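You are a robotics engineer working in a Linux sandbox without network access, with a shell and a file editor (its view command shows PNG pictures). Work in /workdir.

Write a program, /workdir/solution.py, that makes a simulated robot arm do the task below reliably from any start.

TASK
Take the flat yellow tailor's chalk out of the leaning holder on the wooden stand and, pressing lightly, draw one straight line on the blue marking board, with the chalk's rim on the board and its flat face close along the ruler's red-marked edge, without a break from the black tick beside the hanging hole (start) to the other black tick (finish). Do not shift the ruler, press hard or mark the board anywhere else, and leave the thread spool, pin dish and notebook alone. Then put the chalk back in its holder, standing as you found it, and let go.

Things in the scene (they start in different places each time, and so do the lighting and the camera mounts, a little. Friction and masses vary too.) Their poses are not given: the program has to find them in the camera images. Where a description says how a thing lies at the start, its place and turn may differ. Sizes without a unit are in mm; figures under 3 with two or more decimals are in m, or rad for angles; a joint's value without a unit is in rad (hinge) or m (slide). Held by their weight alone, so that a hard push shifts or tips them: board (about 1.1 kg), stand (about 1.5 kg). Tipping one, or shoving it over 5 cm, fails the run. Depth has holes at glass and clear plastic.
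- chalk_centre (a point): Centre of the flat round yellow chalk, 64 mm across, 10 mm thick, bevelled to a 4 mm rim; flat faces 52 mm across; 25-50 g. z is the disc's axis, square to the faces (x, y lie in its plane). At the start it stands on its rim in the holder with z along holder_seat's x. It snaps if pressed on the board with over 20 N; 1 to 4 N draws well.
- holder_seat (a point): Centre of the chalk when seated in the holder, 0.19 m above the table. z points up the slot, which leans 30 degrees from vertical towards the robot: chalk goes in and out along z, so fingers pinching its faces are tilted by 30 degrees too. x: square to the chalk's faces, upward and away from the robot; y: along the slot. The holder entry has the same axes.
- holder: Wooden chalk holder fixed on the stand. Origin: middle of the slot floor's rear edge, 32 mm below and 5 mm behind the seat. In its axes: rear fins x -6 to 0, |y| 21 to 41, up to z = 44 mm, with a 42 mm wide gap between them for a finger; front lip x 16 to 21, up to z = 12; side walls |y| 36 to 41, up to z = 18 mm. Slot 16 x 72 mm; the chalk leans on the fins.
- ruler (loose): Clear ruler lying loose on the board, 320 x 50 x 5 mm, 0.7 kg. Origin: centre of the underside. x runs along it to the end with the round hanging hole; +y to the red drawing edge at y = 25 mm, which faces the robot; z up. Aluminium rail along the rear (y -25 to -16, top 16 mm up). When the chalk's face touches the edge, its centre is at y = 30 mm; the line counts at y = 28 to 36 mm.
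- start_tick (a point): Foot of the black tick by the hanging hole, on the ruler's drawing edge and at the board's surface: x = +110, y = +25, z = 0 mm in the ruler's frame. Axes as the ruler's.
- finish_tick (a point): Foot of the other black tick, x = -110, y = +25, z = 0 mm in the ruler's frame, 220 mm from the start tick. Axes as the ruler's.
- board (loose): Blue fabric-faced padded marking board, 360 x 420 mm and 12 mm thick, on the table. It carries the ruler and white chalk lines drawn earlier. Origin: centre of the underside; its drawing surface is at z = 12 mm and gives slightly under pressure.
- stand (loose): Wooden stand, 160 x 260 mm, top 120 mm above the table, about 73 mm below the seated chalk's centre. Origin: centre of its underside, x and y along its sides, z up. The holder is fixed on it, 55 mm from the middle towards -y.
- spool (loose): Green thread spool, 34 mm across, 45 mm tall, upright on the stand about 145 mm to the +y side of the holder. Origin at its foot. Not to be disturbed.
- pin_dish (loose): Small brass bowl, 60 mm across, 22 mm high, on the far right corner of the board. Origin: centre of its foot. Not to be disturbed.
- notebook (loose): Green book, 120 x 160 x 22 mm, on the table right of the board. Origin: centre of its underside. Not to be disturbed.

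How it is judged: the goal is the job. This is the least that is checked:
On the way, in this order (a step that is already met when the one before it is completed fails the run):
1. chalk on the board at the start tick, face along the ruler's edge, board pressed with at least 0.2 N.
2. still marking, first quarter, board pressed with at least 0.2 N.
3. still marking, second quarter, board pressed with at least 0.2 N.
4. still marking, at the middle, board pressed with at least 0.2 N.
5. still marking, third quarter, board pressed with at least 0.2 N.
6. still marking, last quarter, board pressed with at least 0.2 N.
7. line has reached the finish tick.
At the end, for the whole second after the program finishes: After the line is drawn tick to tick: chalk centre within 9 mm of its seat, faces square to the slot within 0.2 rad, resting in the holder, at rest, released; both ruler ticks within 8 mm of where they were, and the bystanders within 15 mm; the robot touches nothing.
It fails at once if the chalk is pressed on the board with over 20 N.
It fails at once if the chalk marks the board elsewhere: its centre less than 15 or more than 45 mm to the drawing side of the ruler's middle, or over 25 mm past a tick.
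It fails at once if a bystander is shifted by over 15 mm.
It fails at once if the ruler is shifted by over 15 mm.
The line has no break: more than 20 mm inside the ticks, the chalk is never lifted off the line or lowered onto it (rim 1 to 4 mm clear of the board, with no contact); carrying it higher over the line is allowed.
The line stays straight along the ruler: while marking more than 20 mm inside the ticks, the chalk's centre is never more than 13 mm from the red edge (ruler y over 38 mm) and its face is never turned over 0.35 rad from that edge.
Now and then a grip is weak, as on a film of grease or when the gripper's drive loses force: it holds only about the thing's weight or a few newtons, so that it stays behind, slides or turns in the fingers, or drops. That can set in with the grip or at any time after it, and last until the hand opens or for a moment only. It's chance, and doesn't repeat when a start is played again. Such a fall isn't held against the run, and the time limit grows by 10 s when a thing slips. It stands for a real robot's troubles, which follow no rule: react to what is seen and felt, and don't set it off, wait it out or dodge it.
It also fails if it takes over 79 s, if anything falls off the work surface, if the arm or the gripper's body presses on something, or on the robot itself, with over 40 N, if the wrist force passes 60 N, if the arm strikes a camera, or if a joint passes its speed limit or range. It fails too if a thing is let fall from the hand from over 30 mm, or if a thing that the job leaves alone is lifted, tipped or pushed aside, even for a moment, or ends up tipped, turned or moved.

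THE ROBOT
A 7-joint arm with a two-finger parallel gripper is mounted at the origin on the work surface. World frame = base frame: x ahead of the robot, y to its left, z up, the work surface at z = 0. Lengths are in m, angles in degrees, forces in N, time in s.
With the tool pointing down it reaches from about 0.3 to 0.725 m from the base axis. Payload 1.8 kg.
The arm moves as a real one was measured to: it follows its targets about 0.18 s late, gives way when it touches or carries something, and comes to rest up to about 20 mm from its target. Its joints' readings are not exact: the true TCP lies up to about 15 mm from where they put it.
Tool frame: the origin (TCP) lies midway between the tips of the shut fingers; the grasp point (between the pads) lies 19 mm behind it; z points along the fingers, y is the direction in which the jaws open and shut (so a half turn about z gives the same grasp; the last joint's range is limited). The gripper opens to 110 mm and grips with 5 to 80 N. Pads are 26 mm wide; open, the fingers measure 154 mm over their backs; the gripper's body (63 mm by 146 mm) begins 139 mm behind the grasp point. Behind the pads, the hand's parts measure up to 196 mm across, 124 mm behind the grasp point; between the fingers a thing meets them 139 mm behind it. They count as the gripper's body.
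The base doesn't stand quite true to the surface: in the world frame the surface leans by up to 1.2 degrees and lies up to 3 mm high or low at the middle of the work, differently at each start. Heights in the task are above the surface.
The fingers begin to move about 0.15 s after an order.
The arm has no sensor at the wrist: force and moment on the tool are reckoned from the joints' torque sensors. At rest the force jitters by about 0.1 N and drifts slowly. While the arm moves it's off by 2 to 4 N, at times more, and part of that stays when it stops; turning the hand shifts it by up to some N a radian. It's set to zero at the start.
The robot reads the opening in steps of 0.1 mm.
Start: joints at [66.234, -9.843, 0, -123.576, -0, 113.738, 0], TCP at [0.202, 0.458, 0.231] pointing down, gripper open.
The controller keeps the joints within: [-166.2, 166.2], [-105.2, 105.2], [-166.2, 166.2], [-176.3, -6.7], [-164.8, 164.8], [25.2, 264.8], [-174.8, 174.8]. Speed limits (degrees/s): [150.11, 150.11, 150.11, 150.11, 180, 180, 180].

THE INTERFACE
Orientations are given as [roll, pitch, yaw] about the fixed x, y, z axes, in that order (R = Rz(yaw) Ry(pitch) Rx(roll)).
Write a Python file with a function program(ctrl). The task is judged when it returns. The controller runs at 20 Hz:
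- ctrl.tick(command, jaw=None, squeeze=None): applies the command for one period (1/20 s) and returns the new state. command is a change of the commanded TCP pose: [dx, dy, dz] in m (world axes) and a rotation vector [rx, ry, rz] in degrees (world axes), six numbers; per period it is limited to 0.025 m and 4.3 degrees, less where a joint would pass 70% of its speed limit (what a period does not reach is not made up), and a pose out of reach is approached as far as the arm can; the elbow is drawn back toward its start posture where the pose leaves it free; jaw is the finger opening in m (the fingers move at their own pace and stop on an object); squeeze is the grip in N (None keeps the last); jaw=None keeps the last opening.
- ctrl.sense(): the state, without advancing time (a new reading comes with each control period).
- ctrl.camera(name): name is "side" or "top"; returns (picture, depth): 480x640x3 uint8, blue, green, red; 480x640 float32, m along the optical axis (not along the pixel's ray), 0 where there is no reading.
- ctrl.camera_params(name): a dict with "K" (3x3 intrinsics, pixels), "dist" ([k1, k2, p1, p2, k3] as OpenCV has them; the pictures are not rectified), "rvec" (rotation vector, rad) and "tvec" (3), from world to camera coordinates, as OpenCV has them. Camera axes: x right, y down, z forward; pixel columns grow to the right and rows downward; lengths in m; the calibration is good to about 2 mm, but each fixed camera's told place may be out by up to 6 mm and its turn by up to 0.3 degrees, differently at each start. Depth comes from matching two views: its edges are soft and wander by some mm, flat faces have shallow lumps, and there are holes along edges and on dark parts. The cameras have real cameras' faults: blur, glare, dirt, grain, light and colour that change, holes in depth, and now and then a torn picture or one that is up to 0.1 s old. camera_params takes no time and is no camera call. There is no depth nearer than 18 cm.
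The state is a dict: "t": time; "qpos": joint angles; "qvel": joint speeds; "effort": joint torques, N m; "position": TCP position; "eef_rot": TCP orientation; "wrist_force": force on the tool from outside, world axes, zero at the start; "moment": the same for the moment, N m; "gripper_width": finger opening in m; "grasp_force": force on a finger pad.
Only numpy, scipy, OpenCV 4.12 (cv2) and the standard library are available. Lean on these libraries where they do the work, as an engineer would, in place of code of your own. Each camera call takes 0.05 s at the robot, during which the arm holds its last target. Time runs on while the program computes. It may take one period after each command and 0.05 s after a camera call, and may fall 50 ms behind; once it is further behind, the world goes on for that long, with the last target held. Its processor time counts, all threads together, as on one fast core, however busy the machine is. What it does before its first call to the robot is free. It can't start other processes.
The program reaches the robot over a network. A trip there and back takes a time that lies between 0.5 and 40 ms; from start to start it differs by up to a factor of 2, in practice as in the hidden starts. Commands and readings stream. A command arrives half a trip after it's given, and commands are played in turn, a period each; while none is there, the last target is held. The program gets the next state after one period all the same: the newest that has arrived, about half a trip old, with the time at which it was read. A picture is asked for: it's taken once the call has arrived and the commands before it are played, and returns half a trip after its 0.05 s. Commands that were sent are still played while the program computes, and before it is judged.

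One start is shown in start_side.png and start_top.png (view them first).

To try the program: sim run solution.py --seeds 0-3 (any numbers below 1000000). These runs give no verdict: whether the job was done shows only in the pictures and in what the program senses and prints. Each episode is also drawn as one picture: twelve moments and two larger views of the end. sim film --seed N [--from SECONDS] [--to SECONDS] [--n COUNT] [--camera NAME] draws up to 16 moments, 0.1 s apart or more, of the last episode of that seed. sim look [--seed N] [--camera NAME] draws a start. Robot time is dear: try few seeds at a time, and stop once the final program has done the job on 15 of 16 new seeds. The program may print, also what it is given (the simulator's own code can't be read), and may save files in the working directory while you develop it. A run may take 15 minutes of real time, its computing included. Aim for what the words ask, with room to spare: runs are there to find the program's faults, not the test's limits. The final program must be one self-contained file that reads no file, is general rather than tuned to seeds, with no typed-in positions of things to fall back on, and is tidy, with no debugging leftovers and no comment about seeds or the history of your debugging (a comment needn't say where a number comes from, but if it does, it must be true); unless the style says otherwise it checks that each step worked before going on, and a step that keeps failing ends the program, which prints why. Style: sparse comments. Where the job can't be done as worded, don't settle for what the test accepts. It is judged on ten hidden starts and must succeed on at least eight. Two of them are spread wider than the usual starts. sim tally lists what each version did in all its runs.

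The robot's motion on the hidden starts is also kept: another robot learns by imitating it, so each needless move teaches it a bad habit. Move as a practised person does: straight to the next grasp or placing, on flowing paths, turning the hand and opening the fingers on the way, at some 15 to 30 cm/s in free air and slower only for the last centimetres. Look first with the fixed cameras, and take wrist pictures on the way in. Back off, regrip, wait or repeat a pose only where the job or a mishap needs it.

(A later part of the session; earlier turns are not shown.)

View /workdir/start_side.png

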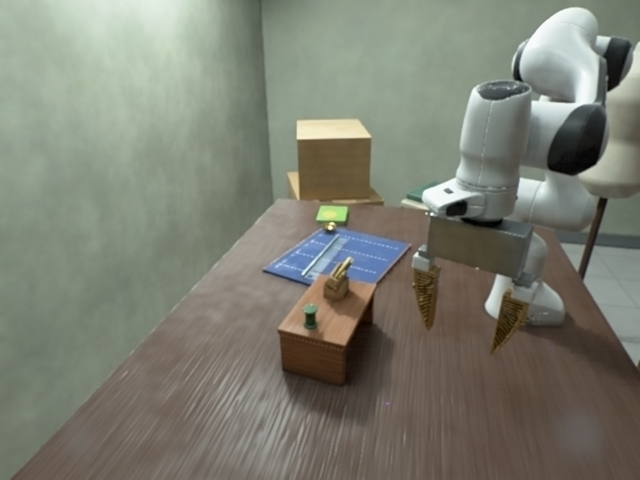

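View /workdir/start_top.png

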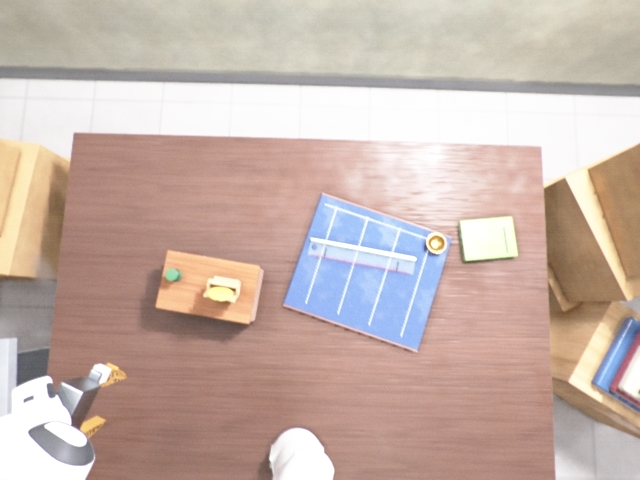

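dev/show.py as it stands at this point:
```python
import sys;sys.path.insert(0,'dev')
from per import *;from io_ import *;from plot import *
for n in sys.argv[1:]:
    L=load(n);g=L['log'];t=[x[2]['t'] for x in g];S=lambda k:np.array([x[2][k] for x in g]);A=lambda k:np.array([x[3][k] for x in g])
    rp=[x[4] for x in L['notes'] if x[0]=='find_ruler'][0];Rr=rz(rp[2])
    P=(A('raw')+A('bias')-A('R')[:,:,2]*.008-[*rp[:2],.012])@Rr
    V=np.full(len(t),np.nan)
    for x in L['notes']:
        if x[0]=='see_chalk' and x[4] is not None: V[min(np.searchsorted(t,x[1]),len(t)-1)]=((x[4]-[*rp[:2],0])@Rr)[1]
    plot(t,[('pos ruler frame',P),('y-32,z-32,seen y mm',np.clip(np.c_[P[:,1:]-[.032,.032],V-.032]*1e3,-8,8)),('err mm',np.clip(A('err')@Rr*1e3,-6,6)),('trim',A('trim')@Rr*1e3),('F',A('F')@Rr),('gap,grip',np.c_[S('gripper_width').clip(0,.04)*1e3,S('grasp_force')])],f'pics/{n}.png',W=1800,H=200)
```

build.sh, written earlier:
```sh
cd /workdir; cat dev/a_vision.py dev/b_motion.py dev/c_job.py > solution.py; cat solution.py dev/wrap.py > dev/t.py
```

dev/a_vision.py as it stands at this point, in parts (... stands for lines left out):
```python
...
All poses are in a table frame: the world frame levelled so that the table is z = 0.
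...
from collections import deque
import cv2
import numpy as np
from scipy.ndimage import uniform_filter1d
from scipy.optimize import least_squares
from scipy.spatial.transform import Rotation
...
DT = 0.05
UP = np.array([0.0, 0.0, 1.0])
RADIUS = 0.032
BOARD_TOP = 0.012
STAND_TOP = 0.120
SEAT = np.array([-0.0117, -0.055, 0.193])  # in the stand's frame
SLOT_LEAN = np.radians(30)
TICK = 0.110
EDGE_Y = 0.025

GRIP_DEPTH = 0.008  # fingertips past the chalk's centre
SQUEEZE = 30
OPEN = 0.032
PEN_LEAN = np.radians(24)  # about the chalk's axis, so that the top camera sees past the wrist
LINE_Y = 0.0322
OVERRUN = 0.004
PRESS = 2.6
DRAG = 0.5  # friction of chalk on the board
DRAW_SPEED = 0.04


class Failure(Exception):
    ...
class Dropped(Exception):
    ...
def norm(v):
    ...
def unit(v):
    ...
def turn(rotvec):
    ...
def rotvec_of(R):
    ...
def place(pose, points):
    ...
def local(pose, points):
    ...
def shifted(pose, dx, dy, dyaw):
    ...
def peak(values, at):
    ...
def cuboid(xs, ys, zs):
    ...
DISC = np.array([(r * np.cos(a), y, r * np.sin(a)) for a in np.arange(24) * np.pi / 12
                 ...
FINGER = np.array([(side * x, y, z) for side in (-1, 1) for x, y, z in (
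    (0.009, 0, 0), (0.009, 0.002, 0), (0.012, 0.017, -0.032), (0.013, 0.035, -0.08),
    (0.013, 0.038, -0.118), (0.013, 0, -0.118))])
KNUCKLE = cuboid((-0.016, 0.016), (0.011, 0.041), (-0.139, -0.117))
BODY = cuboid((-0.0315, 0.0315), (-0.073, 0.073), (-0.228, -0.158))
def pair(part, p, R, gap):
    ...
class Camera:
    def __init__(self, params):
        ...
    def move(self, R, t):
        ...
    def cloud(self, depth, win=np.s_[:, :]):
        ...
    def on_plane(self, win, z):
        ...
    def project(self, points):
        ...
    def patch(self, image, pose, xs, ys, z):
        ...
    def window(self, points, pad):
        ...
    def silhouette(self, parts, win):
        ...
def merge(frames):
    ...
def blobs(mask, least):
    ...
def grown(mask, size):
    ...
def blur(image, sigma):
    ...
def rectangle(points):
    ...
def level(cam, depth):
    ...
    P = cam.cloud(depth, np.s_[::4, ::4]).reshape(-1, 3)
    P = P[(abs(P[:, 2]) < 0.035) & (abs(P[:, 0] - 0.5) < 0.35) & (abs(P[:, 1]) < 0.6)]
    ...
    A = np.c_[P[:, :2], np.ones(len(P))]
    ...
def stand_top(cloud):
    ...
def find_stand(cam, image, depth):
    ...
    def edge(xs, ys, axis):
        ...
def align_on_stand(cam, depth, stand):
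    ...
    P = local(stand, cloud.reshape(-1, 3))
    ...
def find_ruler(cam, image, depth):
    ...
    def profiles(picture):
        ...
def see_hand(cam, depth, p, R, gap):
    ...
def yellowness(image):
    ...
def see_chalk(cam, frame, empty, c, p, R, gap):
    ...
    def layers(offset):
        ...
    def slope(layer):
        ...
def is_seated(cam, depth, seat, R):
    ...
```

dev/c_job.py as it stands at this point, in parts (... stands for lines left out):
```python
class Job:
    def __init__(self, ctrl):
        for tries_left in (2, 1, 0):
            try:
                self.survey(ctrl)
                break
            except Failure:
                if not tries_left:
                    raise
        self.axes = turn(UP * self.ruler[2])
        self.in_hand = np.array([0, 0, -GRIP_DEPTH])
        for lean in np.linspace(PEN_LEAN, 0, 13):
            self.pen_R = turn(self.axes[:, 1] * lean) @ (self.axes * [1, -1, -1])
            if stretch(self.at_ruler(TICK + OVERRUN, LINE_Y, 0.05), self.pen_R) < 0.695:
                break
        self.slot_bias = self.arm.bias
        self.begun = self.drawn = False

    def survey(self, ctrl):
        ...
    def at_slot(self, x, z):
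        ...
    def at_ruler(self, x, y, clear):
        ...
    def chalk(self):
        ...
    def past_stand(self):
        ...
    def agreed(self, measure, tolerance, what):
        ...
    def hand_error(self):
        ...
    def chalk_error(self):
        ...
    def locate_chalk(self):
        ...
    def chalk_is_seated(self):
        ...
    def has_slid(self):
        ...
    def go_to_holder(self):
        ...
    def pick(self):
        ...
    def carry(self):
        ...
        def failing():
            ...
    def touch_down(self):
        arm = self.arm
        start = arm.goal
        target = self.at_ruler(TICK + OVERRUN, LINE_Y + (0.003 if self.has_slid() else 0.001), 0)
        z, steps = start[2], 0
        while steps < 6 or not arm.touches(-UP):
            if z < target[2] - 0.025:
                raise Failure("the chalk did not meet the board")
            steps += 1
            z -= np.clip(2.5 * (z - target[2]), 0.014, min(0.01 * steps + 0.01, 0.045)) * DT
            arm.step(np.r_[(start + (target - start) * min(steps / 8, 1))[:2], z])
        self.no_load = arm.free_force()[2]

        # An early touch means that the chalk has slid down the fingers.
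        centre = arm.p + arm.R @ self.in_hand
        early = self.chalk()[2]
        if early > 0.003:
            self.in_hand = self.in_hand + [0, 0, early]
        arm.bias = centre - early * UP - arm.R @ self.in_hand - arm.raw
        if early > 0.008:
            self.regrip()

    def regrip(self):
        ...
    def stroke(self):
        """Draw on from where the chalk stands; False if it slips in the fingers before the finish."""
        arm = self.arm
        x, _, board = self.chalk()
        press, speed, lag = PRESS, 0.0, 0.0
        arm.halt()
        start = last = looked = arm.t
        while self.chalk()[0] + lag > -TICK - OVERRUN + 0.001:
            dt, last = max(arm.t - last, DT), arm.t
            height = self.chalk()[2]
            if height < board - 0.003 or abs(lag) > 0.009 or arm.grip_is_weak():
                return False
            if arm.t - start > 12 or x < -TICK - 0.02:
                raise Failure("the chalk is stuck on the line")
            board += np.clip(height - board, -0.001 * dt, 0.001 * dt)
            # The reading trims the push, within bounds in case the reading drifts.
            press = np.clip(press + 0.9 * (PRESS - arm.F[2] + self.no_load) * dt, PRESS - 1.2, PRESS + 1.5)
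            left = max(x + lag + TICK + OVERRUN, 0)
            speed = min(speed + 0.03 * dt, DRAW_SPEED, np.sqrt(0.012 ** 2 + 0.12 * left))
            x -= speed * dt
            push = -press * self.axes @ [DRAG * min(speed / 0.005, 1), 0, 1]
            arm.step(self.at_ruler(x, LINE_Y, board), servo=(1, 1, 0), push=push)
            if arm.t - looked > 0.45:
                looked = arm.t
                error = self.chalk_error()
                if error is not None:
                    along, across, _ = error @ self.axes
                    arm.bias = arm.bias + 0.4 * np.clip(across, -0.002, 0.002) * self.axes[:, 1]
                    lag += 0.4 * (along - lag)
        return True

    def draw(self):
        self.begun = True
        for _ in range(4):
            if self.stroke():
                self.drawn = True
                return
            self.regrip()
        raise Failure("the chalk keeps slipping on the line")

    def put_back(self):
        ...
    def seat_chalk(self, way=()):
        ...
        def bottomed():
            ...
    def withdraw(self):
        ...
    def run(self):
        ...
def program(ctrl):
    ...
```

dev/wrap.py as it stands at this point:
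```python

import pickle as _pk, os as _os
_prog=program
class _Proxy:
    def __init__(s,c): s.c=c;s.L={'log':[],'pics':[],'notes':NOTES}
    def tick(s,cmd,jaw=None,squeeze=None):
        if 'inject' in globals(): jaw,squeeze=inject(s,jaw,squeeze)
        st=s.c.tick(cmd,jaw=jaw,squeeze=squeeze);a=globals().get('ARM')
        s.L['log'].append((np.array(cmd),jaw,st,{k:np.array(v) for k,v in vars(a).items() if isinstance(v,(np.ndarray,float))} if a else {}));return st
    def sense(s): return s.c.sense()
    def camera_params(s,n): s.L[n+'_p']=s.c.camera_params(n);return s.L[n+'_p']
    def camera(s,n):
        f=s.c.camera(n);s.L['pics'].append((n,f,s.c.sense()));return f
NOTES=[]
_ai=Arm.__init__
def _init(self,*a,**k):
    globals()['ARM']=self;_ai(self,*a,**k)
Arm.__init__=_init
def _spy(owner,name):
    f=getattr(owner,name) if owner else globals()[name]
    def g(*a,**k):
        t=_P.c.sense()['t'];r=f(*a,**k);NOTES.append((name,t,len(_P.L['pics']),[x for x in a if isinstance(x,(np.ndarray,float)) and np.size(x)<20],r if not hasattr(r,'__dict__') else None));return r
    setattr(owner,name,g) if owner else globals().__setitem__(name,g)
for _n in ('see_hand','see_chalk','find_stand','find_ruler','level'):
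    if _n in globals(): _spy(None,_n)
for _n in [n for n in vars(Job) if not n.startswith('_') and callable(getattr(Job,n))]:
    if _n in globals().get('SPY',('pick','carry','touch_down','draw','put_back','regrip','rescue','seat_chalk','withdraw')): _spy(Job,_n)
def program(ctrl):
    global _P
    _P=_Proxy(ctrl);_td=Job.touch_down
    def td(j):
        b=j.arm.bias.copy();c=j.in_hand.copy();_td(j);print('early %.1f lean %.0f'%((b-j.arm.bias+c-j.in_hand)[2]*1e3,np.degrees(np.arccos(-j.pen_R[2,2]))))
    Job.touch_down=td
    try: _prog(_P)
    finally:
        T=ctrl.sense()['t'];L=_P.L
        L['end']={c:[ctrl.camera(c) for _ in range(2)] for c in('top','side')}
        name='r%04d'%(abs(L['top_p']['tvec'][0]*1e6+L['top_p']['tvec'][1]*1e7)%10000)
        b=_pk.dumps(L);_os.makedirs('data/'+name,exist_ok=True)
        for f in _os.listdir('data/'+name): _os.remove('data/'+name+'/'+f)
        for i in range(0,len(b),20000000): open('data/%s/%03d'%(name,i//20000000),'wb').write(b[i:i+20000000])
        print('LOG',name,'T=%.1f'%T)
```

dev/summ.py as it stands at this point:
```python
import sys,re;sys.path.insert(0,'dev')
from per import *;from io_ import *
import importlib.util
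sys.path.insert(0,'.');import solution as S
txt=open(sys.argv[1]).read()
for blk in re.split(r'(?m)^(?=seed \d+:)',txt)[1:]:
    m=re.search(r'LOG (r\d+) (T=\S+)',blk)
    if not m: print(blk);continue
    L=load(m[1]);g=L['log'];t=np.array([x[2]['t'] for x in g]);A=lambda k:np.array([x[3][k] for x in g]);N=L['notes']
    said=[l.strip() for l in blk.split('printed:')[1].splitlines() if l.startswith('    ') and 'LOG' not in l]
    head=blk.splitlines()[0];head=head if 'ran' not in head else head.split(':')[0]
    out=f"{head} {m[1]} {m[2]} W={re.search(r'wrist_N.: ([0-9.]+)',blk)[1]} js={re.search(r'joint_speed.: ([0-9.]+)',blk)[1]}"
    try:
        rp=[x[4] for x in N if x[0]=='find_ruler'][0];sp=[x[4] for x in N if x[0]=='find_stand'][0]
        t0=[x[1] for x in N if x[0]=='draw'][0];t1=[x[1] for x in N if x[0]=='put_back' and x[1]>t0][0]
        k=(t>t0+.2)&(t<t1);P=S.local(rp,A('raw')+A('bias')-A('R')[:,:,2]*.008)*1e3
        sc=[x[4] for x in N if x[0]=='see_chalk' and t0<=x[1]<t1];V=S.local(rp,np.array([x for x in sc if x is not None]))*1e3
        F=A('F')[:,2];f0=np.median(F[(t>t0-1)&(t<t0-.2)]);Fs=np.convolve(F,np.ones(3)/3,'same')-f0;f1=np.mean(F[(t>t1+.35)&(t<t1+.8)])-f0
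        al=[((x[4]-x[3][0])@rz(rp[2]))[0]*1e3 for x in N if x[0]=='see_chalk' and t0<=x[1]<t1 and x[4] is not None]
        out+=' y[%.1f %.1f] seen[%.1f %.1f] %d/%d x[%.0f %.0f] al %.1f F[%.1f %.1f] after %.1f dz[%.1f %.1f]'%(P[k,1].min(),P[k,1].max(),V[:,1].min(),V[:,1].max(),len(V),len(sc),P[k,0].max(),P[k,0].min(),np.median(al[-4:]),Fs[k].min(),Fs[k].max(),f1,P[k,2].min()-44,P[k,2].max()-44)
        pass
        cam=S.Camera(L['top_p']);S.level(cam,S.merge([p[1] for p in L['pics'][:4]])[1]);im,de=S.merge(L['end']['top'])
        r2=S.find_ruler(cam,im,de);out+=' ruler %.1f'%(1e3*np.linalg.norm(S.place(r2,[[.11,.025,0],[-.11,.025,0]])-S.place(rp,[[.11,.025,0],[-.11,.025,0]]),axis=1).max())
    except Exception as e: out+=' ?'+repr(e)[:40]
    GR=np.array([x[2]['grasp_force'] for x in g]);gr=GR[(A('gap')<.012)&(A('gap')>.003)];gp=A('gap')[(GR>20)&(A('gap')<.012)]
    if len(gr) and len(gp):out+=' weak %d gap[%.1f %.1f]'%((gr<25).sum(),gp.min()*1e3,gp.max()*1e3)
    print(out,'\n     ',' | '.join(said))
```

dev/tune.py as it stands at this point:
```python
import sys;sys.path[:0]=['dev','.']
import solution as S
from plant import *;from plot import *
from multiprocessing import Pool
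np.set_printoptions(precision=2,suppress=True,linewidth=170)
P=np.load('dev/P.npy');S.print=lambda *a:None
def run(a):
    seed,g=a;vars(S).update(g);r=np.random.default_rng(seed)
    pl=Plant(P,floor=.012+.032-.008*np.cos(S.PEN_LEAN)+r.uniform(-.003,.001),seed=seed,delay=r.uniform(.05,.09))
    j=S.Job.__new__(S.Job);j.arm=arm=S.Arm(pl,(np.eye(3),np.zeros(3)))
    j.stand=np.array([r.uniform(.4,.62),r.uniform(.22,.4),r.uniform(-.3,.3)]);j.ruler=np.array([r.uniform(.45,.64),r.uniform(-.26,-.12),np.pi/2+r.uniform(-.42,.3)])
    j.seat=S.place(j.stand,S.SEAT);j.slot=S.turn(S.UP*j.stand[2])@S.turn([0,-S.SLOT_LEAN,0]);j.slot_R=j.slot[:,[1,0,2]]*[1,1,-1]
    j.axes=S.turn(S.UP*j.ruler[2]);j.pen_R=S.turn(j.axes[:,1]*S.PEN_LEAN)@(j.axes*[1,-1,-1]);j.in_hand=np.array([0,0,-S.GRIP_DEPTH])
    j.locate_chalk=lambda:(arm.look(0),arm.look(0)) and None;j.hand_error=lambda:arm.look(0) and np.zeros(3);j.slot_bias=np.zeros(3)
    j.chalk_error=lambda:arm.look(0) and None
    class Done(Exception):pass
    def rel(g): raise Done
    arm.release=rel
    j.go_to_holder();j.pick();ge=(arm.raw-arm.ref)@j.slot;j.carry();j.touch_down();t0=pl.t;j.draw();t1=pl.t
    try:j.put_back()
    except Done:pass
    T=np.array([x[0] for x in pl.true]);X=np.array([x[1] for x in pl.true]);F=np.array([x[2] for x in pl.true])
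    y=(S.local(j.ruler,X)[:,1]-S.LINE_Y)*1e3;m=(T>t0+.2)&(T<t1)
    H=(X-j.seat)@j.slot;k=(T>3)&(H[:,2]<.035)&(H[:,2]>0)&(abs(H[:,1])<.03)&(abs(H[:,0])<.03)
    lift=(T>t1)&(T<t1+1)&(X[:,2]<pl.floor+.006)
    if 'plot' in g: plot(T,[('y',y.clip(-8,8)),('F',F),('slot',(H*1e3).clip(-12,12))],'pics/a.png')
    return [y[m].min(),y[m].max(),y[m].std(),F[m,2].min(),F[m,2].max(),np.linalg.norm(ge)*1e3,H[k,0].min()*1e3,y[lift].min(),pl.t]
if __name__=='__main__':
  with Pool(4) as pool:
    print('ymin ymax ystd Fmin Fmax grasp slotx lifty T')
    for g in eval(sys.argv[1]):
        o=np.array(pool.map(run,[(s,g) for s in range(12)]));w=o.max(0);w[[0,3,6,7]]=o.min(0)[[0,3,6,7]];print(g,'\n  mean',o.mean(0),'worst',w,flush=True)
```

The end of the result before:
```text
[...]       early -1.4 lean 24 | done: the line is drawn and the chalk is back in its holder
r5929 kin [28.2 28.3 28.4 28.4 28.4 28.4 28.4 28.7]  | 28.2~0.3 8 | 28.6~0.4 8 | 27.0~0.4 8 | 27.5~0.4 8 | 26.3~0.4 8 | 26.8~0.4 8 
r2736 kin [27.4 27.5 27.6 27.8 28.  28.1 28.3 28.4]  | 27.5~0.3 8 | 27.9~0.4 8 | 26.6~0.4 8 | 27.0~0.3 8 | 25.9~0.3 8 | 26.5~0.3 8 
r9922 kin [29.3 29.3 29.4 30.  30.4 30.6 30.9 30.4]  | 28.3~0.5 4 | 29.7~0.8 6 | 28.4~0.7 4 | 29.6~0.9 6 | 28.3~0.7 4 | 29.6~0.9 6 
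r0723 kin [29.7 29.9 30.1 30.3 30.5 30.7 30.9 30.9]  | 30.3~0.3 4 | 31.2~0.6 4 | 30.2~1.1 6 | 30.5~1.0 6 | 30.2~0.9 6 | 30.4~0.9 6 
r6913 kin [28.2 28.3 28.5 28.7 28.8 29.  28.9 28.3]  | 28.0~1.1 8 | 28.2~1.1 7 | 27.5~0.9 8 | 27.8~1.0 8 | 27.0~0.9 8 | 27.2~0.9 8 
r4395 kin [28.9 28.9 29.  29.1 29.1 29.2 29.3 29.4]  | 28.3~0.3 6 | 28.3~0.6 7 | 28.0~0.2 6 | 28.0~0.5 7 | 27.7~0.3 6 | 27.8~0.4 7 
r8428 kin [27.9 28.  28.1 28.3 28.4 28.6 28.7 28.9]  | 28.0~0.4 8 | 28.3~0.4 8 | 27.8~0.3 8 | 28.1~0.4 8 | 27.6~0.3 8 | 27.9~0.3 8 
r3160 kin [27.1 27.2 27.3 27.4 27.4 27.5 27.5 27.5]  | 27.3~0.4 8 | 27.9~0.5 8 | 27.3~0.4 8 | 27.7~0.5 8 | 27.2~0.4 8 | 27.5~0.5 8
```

```bash
cd /workdir; python3 - <<'E'
s=open('dev/a_vision.py').read()
s=s.replace("LINE_Y = 0.0322","LINE_Y = 0.0315")
open('dev/a_vision.py','w').write(s)
s=open('dev/c_job.py').read()
s=s.replace("LINE_Y + (0.003 if self.has_slid() else 0.001)","LINE_Y + (0.002 if self.has_slid() else 0)")
s=s.replace("        arm.bias = centre - early * UP - arm.R","        sight = self.top.centre - centre\n        arm.bias = centre - early * sight / sight[2] - arm.R")
s=s.replace('''        self.begun = True
''','').replace("self.begun = self.drawn","self.drawn")
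open('dev/c_job.py','w').write(s)
s=open('dev/wrap.py').read()
s=s.replace("early %.1f","early %.1f")
open('dev/wrap.py','w').write(s)
s=open('dev/summ.py').read()
s=s.replace("(GR>20)&(A('gap')<.012)","(GR>25)&(A('gap')<.012)").replace("(A('gap')<.012)&(A('gap')>.003)","(A('holding')>0)")
open('dev/summ.py','w').write(s)
s=open('dev/wrap.py').read()
s=s.replace("(np.ndarray,float))} if a","(np.ndarray,float,bool,np.bool_))} if a")
open('dev/wrap.py','w').write(s)
E
sh dev/build.sh
cat > dev/inj.py <<'E'
CASES={8428:('draw',2.5,99,.00999),6709:('draw',3.5,.25,.00999),6913:('carry',0,99,.0101),6729:('touch_down',1.15,99,.00997),6556:('carry',.15,.3,.0101),3160:('draw',2.,99,.0101),5018:('carry',1.6,.15,.0100),5193:('put_back',1.5,.15,.0100)}
PH={}
for _n in('carry','touch_down','draw','put_back'):
    def _w(f,n):
        def g(j): PH.setdefault(n,j.arm.t);return f(j)
        return g
    setattr(Job,_n,_w(getattr(Job,_n),_n))
def inject(s,jaw,sq):
    ph,d,dur,w=CASES[int(abs(s.L['top_p']['tvec'][0]*1e6+s.L['top_p']['tvec'][1]*1e7)%10000)];t=s.c.sense()['t']
    if ph in PH and t>=PH[ph]+d and 'over' not in PH:
        if jaw is not None and jaw>.012: PH['over']=1;return jaw,sq
        if t>PH[ph]+d+dur: PH['over']=1;return 0.,sq
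        return w,sq
    return jaw,sq
E
cat dev/t.py dev/inj.py > dev/t2.py; sim run dev/t2.py --seeds 0-7 > dev/o.txt; python3 dev/summ.py dev/o.txt; python3 dev/show.py r8428 r3160 r6913 r6709 r6729 r6556 r5018 r5193
```

```text
seed 0 r8428 T=24.3 W=4.74 js=0.27 y[28.5 33.4] seen[30.8 33.0] 17/17 x[114 -111] al -1.1 F[-1.0 5.3] after -1.3 dz[-5.2 1.8] ruler 0.5 weak 4 gap[8.4 11.2] 
      early -5.0 lean 24 | the chalk slipped: taking a fresh grip on the board | done: the line is drawn and the chalk is back in its holder
seed 1 r6709 T=24.2 W=4.97 js=0.45 y[30.6 33.4] seen[30.5 31.9] 17/17 x[114 -110] al -2.4 F[-1.7 4.6] after -1.4 dz[-3.2 0.1] ruler 0.5 weak 4 gap[8.3 10.6] 
      early -0.9 lean 24 | the chalk slipped: taking a fresh grip on the board | done: the line is drawn and the chalk is back in its holder
seed 2 r6913 T=26.6 W=4.12 js=0.21 y[30.3 32.2] seen[29.3 32.9] 12/13 x[114 -110] al -0.9 F[0.8 4.2] after -1.9 dz[-0.3 0.5] ruler 0.4 weak 8 gap[8.3 11.2] 
      early -3.7 lean 24 | done: the line is drawn and the chalk is back in its holder
seed 3 r6729 T=10.7 W=2.27 js=0.24 ?IndexError('list index out of range') weak 33 gap[8.4 11.0] 
      stopped: the chalk did not meet the board
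seed 4 r6556 T=26.1 W=4.08 js=0.28 y[30.8 31.8] seen[30.9 31.8] 14/14 x[114 -116] al 3.6 F[1.4 4.4] after -1.2 dz[-0.3 -0.1] ruler 0.2 weak 7 gap[7.8 11.2] 
      early -5.2 lean 24 | done: the line is drawn and the chalk is back in its holder
seed 5 r3160 T=24.3 W=4.52 js=0.31 y[30.5 33.9] seen[30.1 33.2] 17/17 x[114 -115] al 2.9 F[-0.9 4.4] after -1.3 dz[-5.1 0.7] ruler 0.4 weak 4 gap[8.4 10.6] 
      early -1.3 lean 24 | the chalk slipped: taking a fresh grip on the board | done: the line is drawn and the chalk is back in its holder
seed 6 r5018 T=21.9 W=4.65 js=0.25 y[30.6 32.1] seen[30.2 32.2] 14/14 x[114 -112] al -1.0 F[1.4 3.5] after -1.7 dz[-0.3 0.0] ruler 0.6 weak 4 gap[8.4 11.0] 
      early -6.7 lean 24 | done: the line is drawn and the chalk is back in its holder
seed 7 r5193 T=22.9 W=4.58 js=0.3 y[30.9 32.9] seen[29.8 33.5] 13/13 x[114 -108] al -2.0 F[1.0 5.4] after -1.1 dz[-0.4 1.3] ruler 0.6 weak 53 gap[8.3 10.6] 
      early -3.5 lean 24 | done: the line is drawn and the chalk is back in its holder
```

View /workdir/pics/r8428.png

View /workdir/pics/r6729.png

View /workdir/pics/r5193.png

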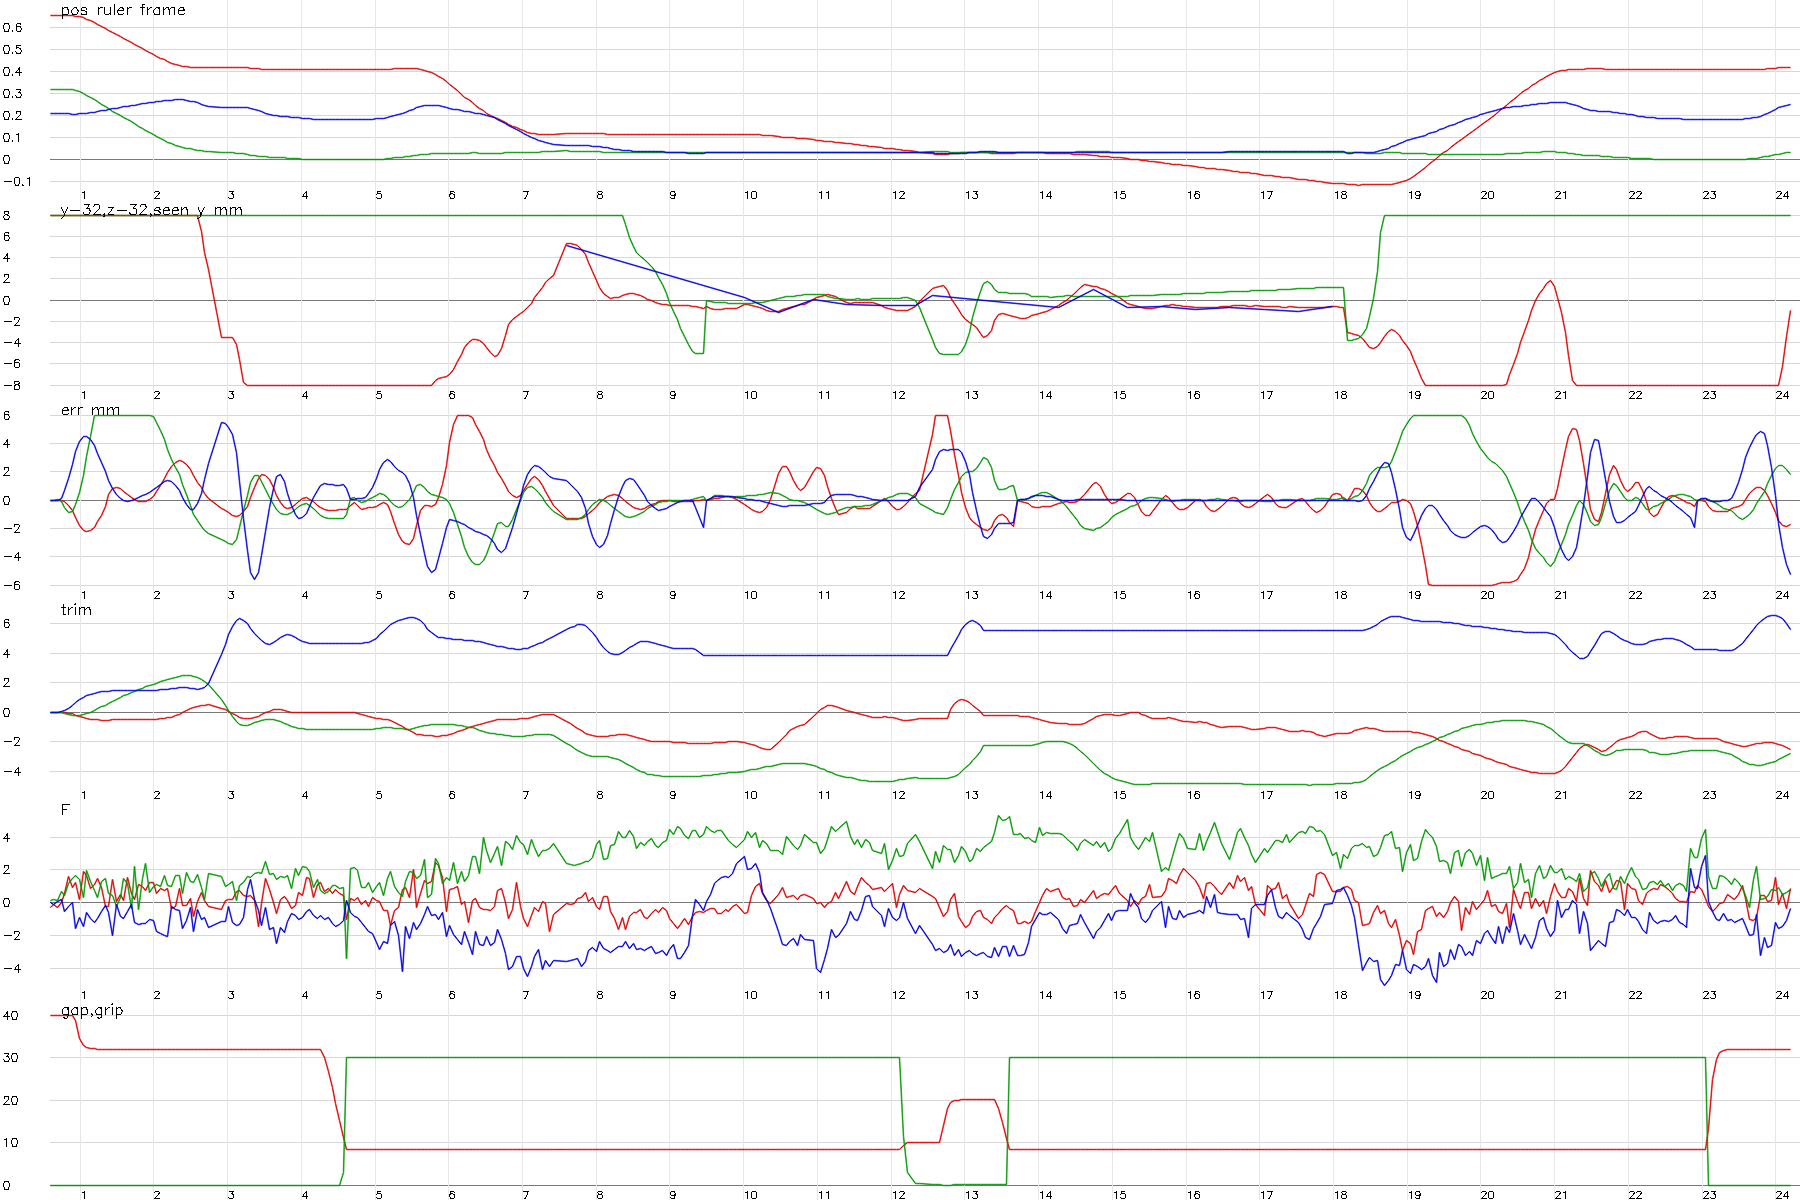

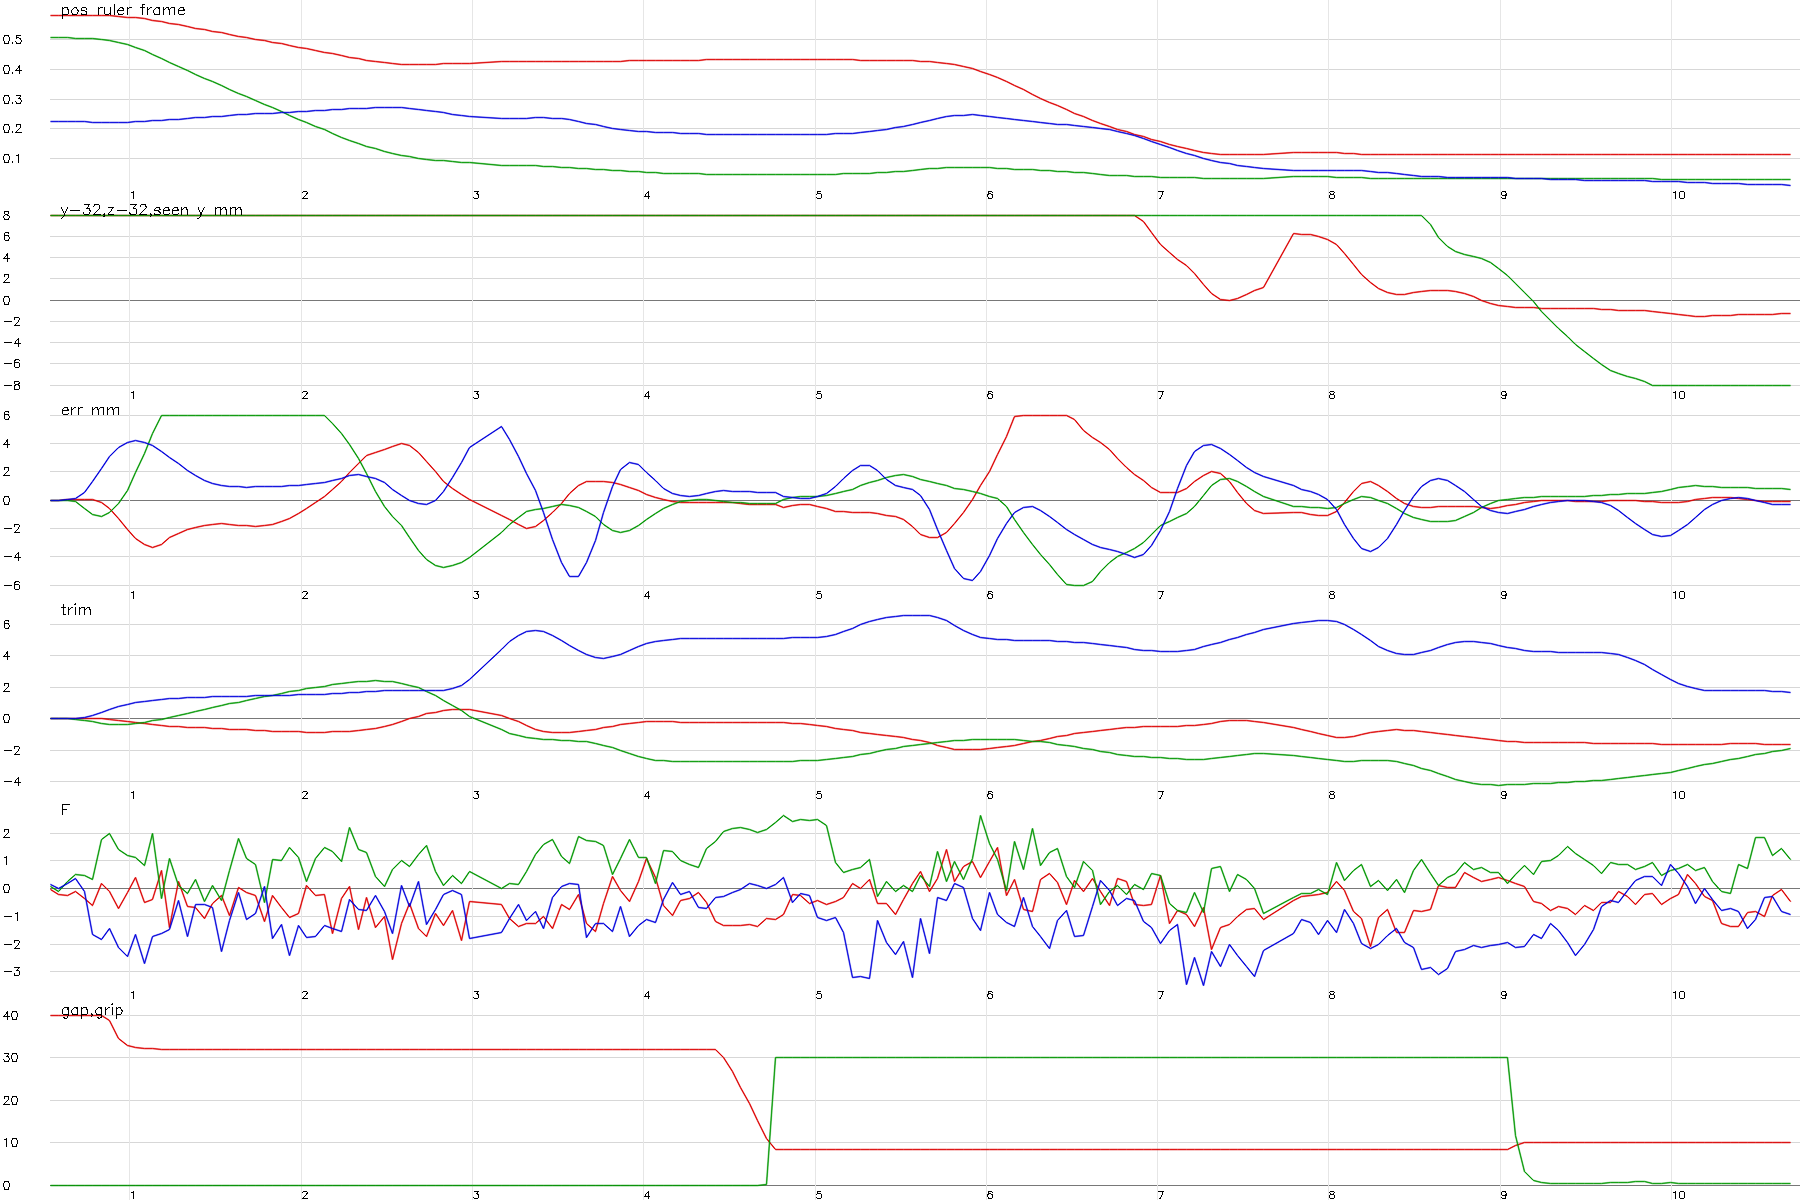

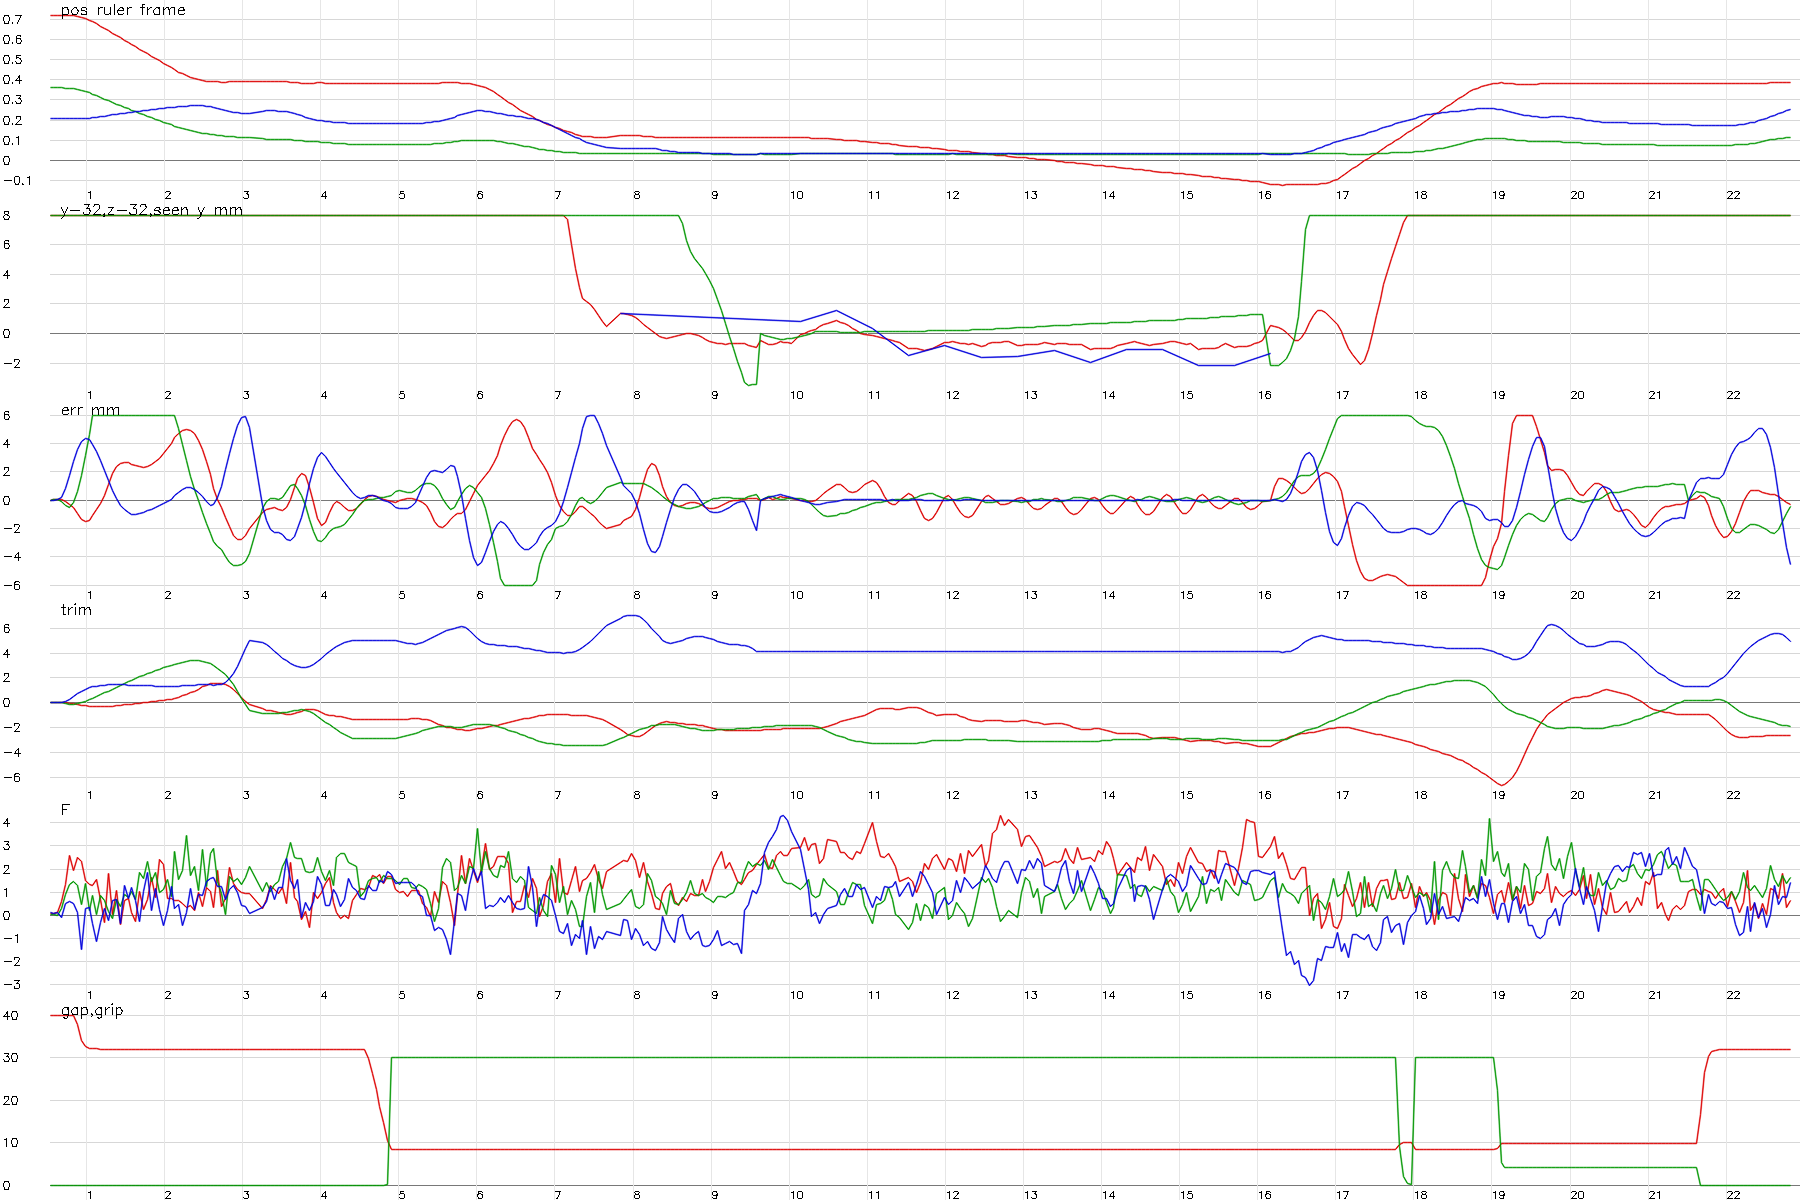

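```bash
cd /workdir; export OMP_NUM_THREADS=1 OPENBLAS_NUM_THREADS=1; python3 - <<'E'
s=open('dev/c_job.py').read()
s=s.replace('''            press = np.clip(press + 0.9 * (PRESS - arm.F[2] + self.no_load) * dt, PRESS - 1.2, PRESS + 1.5)
''','''            short = PRESS - arm.mean_force(NF)[2] + self.no_load
            if speed >= VI:
                press = np.clip(press + KI * short * dt, PRESS - 1.0, PRESS + 1.5)
''').replace("push = -press * self.axes @ [DRAG * min(speed / 0.005, 1), 0, 1]","push = -self.axes @ [DRAG * PRESS * min(speed / VD, 1), 0, press + np.clip(KP * short, -LO, 2)]").replace("speed + 0.03 * dt","speed + ACC * dt").replace("press, speed, lag = PRESS, 0.0, 0.0","press, speed, lag = PRESS, V0, 0.0")
open('dev/c_job.py','w').write(s+"\nNF,VI,KI,KP,LO,ACC,VD,V0=2,0,.9,0,1,.03,.005,0\n")
s=open('dev/tune.py').read()
s=s.replace("def run(a):","D0={k:v for k,v in vars(S).items() if k.isupper()}\ndef run(a):").replace("vars(S).update(g);","vars(S).update(D0);vars(S).update(g);").replace("r.uniform(-.42,.3)","r.uniform(-.75,.4)").replace("r.uniform(.45,.64),r.uniform(-.26,-.12)","r.uniform(.42,.62),r.uniform(-.26,-.05)").replace("range(12)","range(24)")
s=s.replace("o.mean(0),'worst',w,","o.mean(0)[:5],'worst',w[:5],'Fmin',np.sort(o[:,3])[:5],")
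open('dev/tune.py','w').write(s)
E
sh dev/build.sh; python3 dev/tune.py "[{},{'VI':.03},{'VI':.03,'KP':.5},{'VI':.03,'KP':1},{'VI':.03,'KP':1,'LO':2},{'VI':.03,'KP':.7,'ACC':.08},{'VI':.03,'KP':.7,'V0':.01},{'VI':.03,'KP':.7,'DRAG':.2},{'VI':.03,'KP':.7,'VD':.02},{'VI':.03,'KP':.7,'KI':.4}]"; python3 -c "
import sys;sys.path[:0]=['dev','.']
import tune,numpy as np
o=[tune.run((s,{'VI':.03,'KP':.7}))[3] for s in range(10)];print(tune.run((int(np.argmin(o)),{'VI':.03,'KP':.7,'plot':1})))"
```

View /workdir/pics/a.png

```text
ymin ymax ystd Fmin Fmax grasp slotx lifty T
multiprocessing.pool.RemoteTraceback: 
"""
Traceback (most recent call last):
  File "/workdir/dev/tune.py", line 20, in run
    j.go_to_holder();j.pick();ge=(arm.raw-arm.ref)@j.slot;j.carry();j.touch_down();t0=pl.t;j.draw();t1=pl.t
                                                                    ~~~~~~~~~~~~^^
  File "/workdir/solution.py", line 703, in touch_down
    sight = self.top.centre - centre
            ^^^^^^^^
AttributeError: 'Job' object has no attribute 'top'
"""

The above exception was the direct cause of the following exception:

Traceback (most recent call last):
  File "/workdir/dev/tune.py", line 33, in <module>
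    o=np.array(pool.map(run,[(s,g) for s in range(24)]));w=o.max(0);w[[0,3,6,7]]=o.min(0)[[0,3,6,7]];print(g,'\n  mean',o.mean(0)[:5],'worst',w[:5],'Fmin',np.sort(o[:,3])[:5],flush=True)
               ~~~~~~~~^^^^^^^^^^^^^^^^^^^^^^^^^^^^^^^^
AttributeError: 'Job' object has no attribute 'top'
Traceback (most recent call last):
  File "<string>", line 4, in <module>
    o=[tune.run((s,{'VI':.03,'KP':.7}))[3] for s in range(10)];print(tune.run((int(np.argmin(o)),{'VI':.03,'KP':.7,'plot':1})))
       ~~~~~~~~^^^^^^^^^^^^^^^^^^^^^^^^
  File "/workdir/dev/tune.py", line 20, in run
    j.go_to_holder();j.pick();ge=(arm.raw-arm.ref)@j.slot;j.carry();j.touch_down();t0=pl.t;j.draw();t1=pl.t
                                                                    ~~~~~~~~~~~~^^
  File "/workdir/solution.py", line 703, in touch_down
    sight = self.top.centre - centre
            ^^^^^^^^
AttributeError: 'Job' object has no attribute 'top'
```

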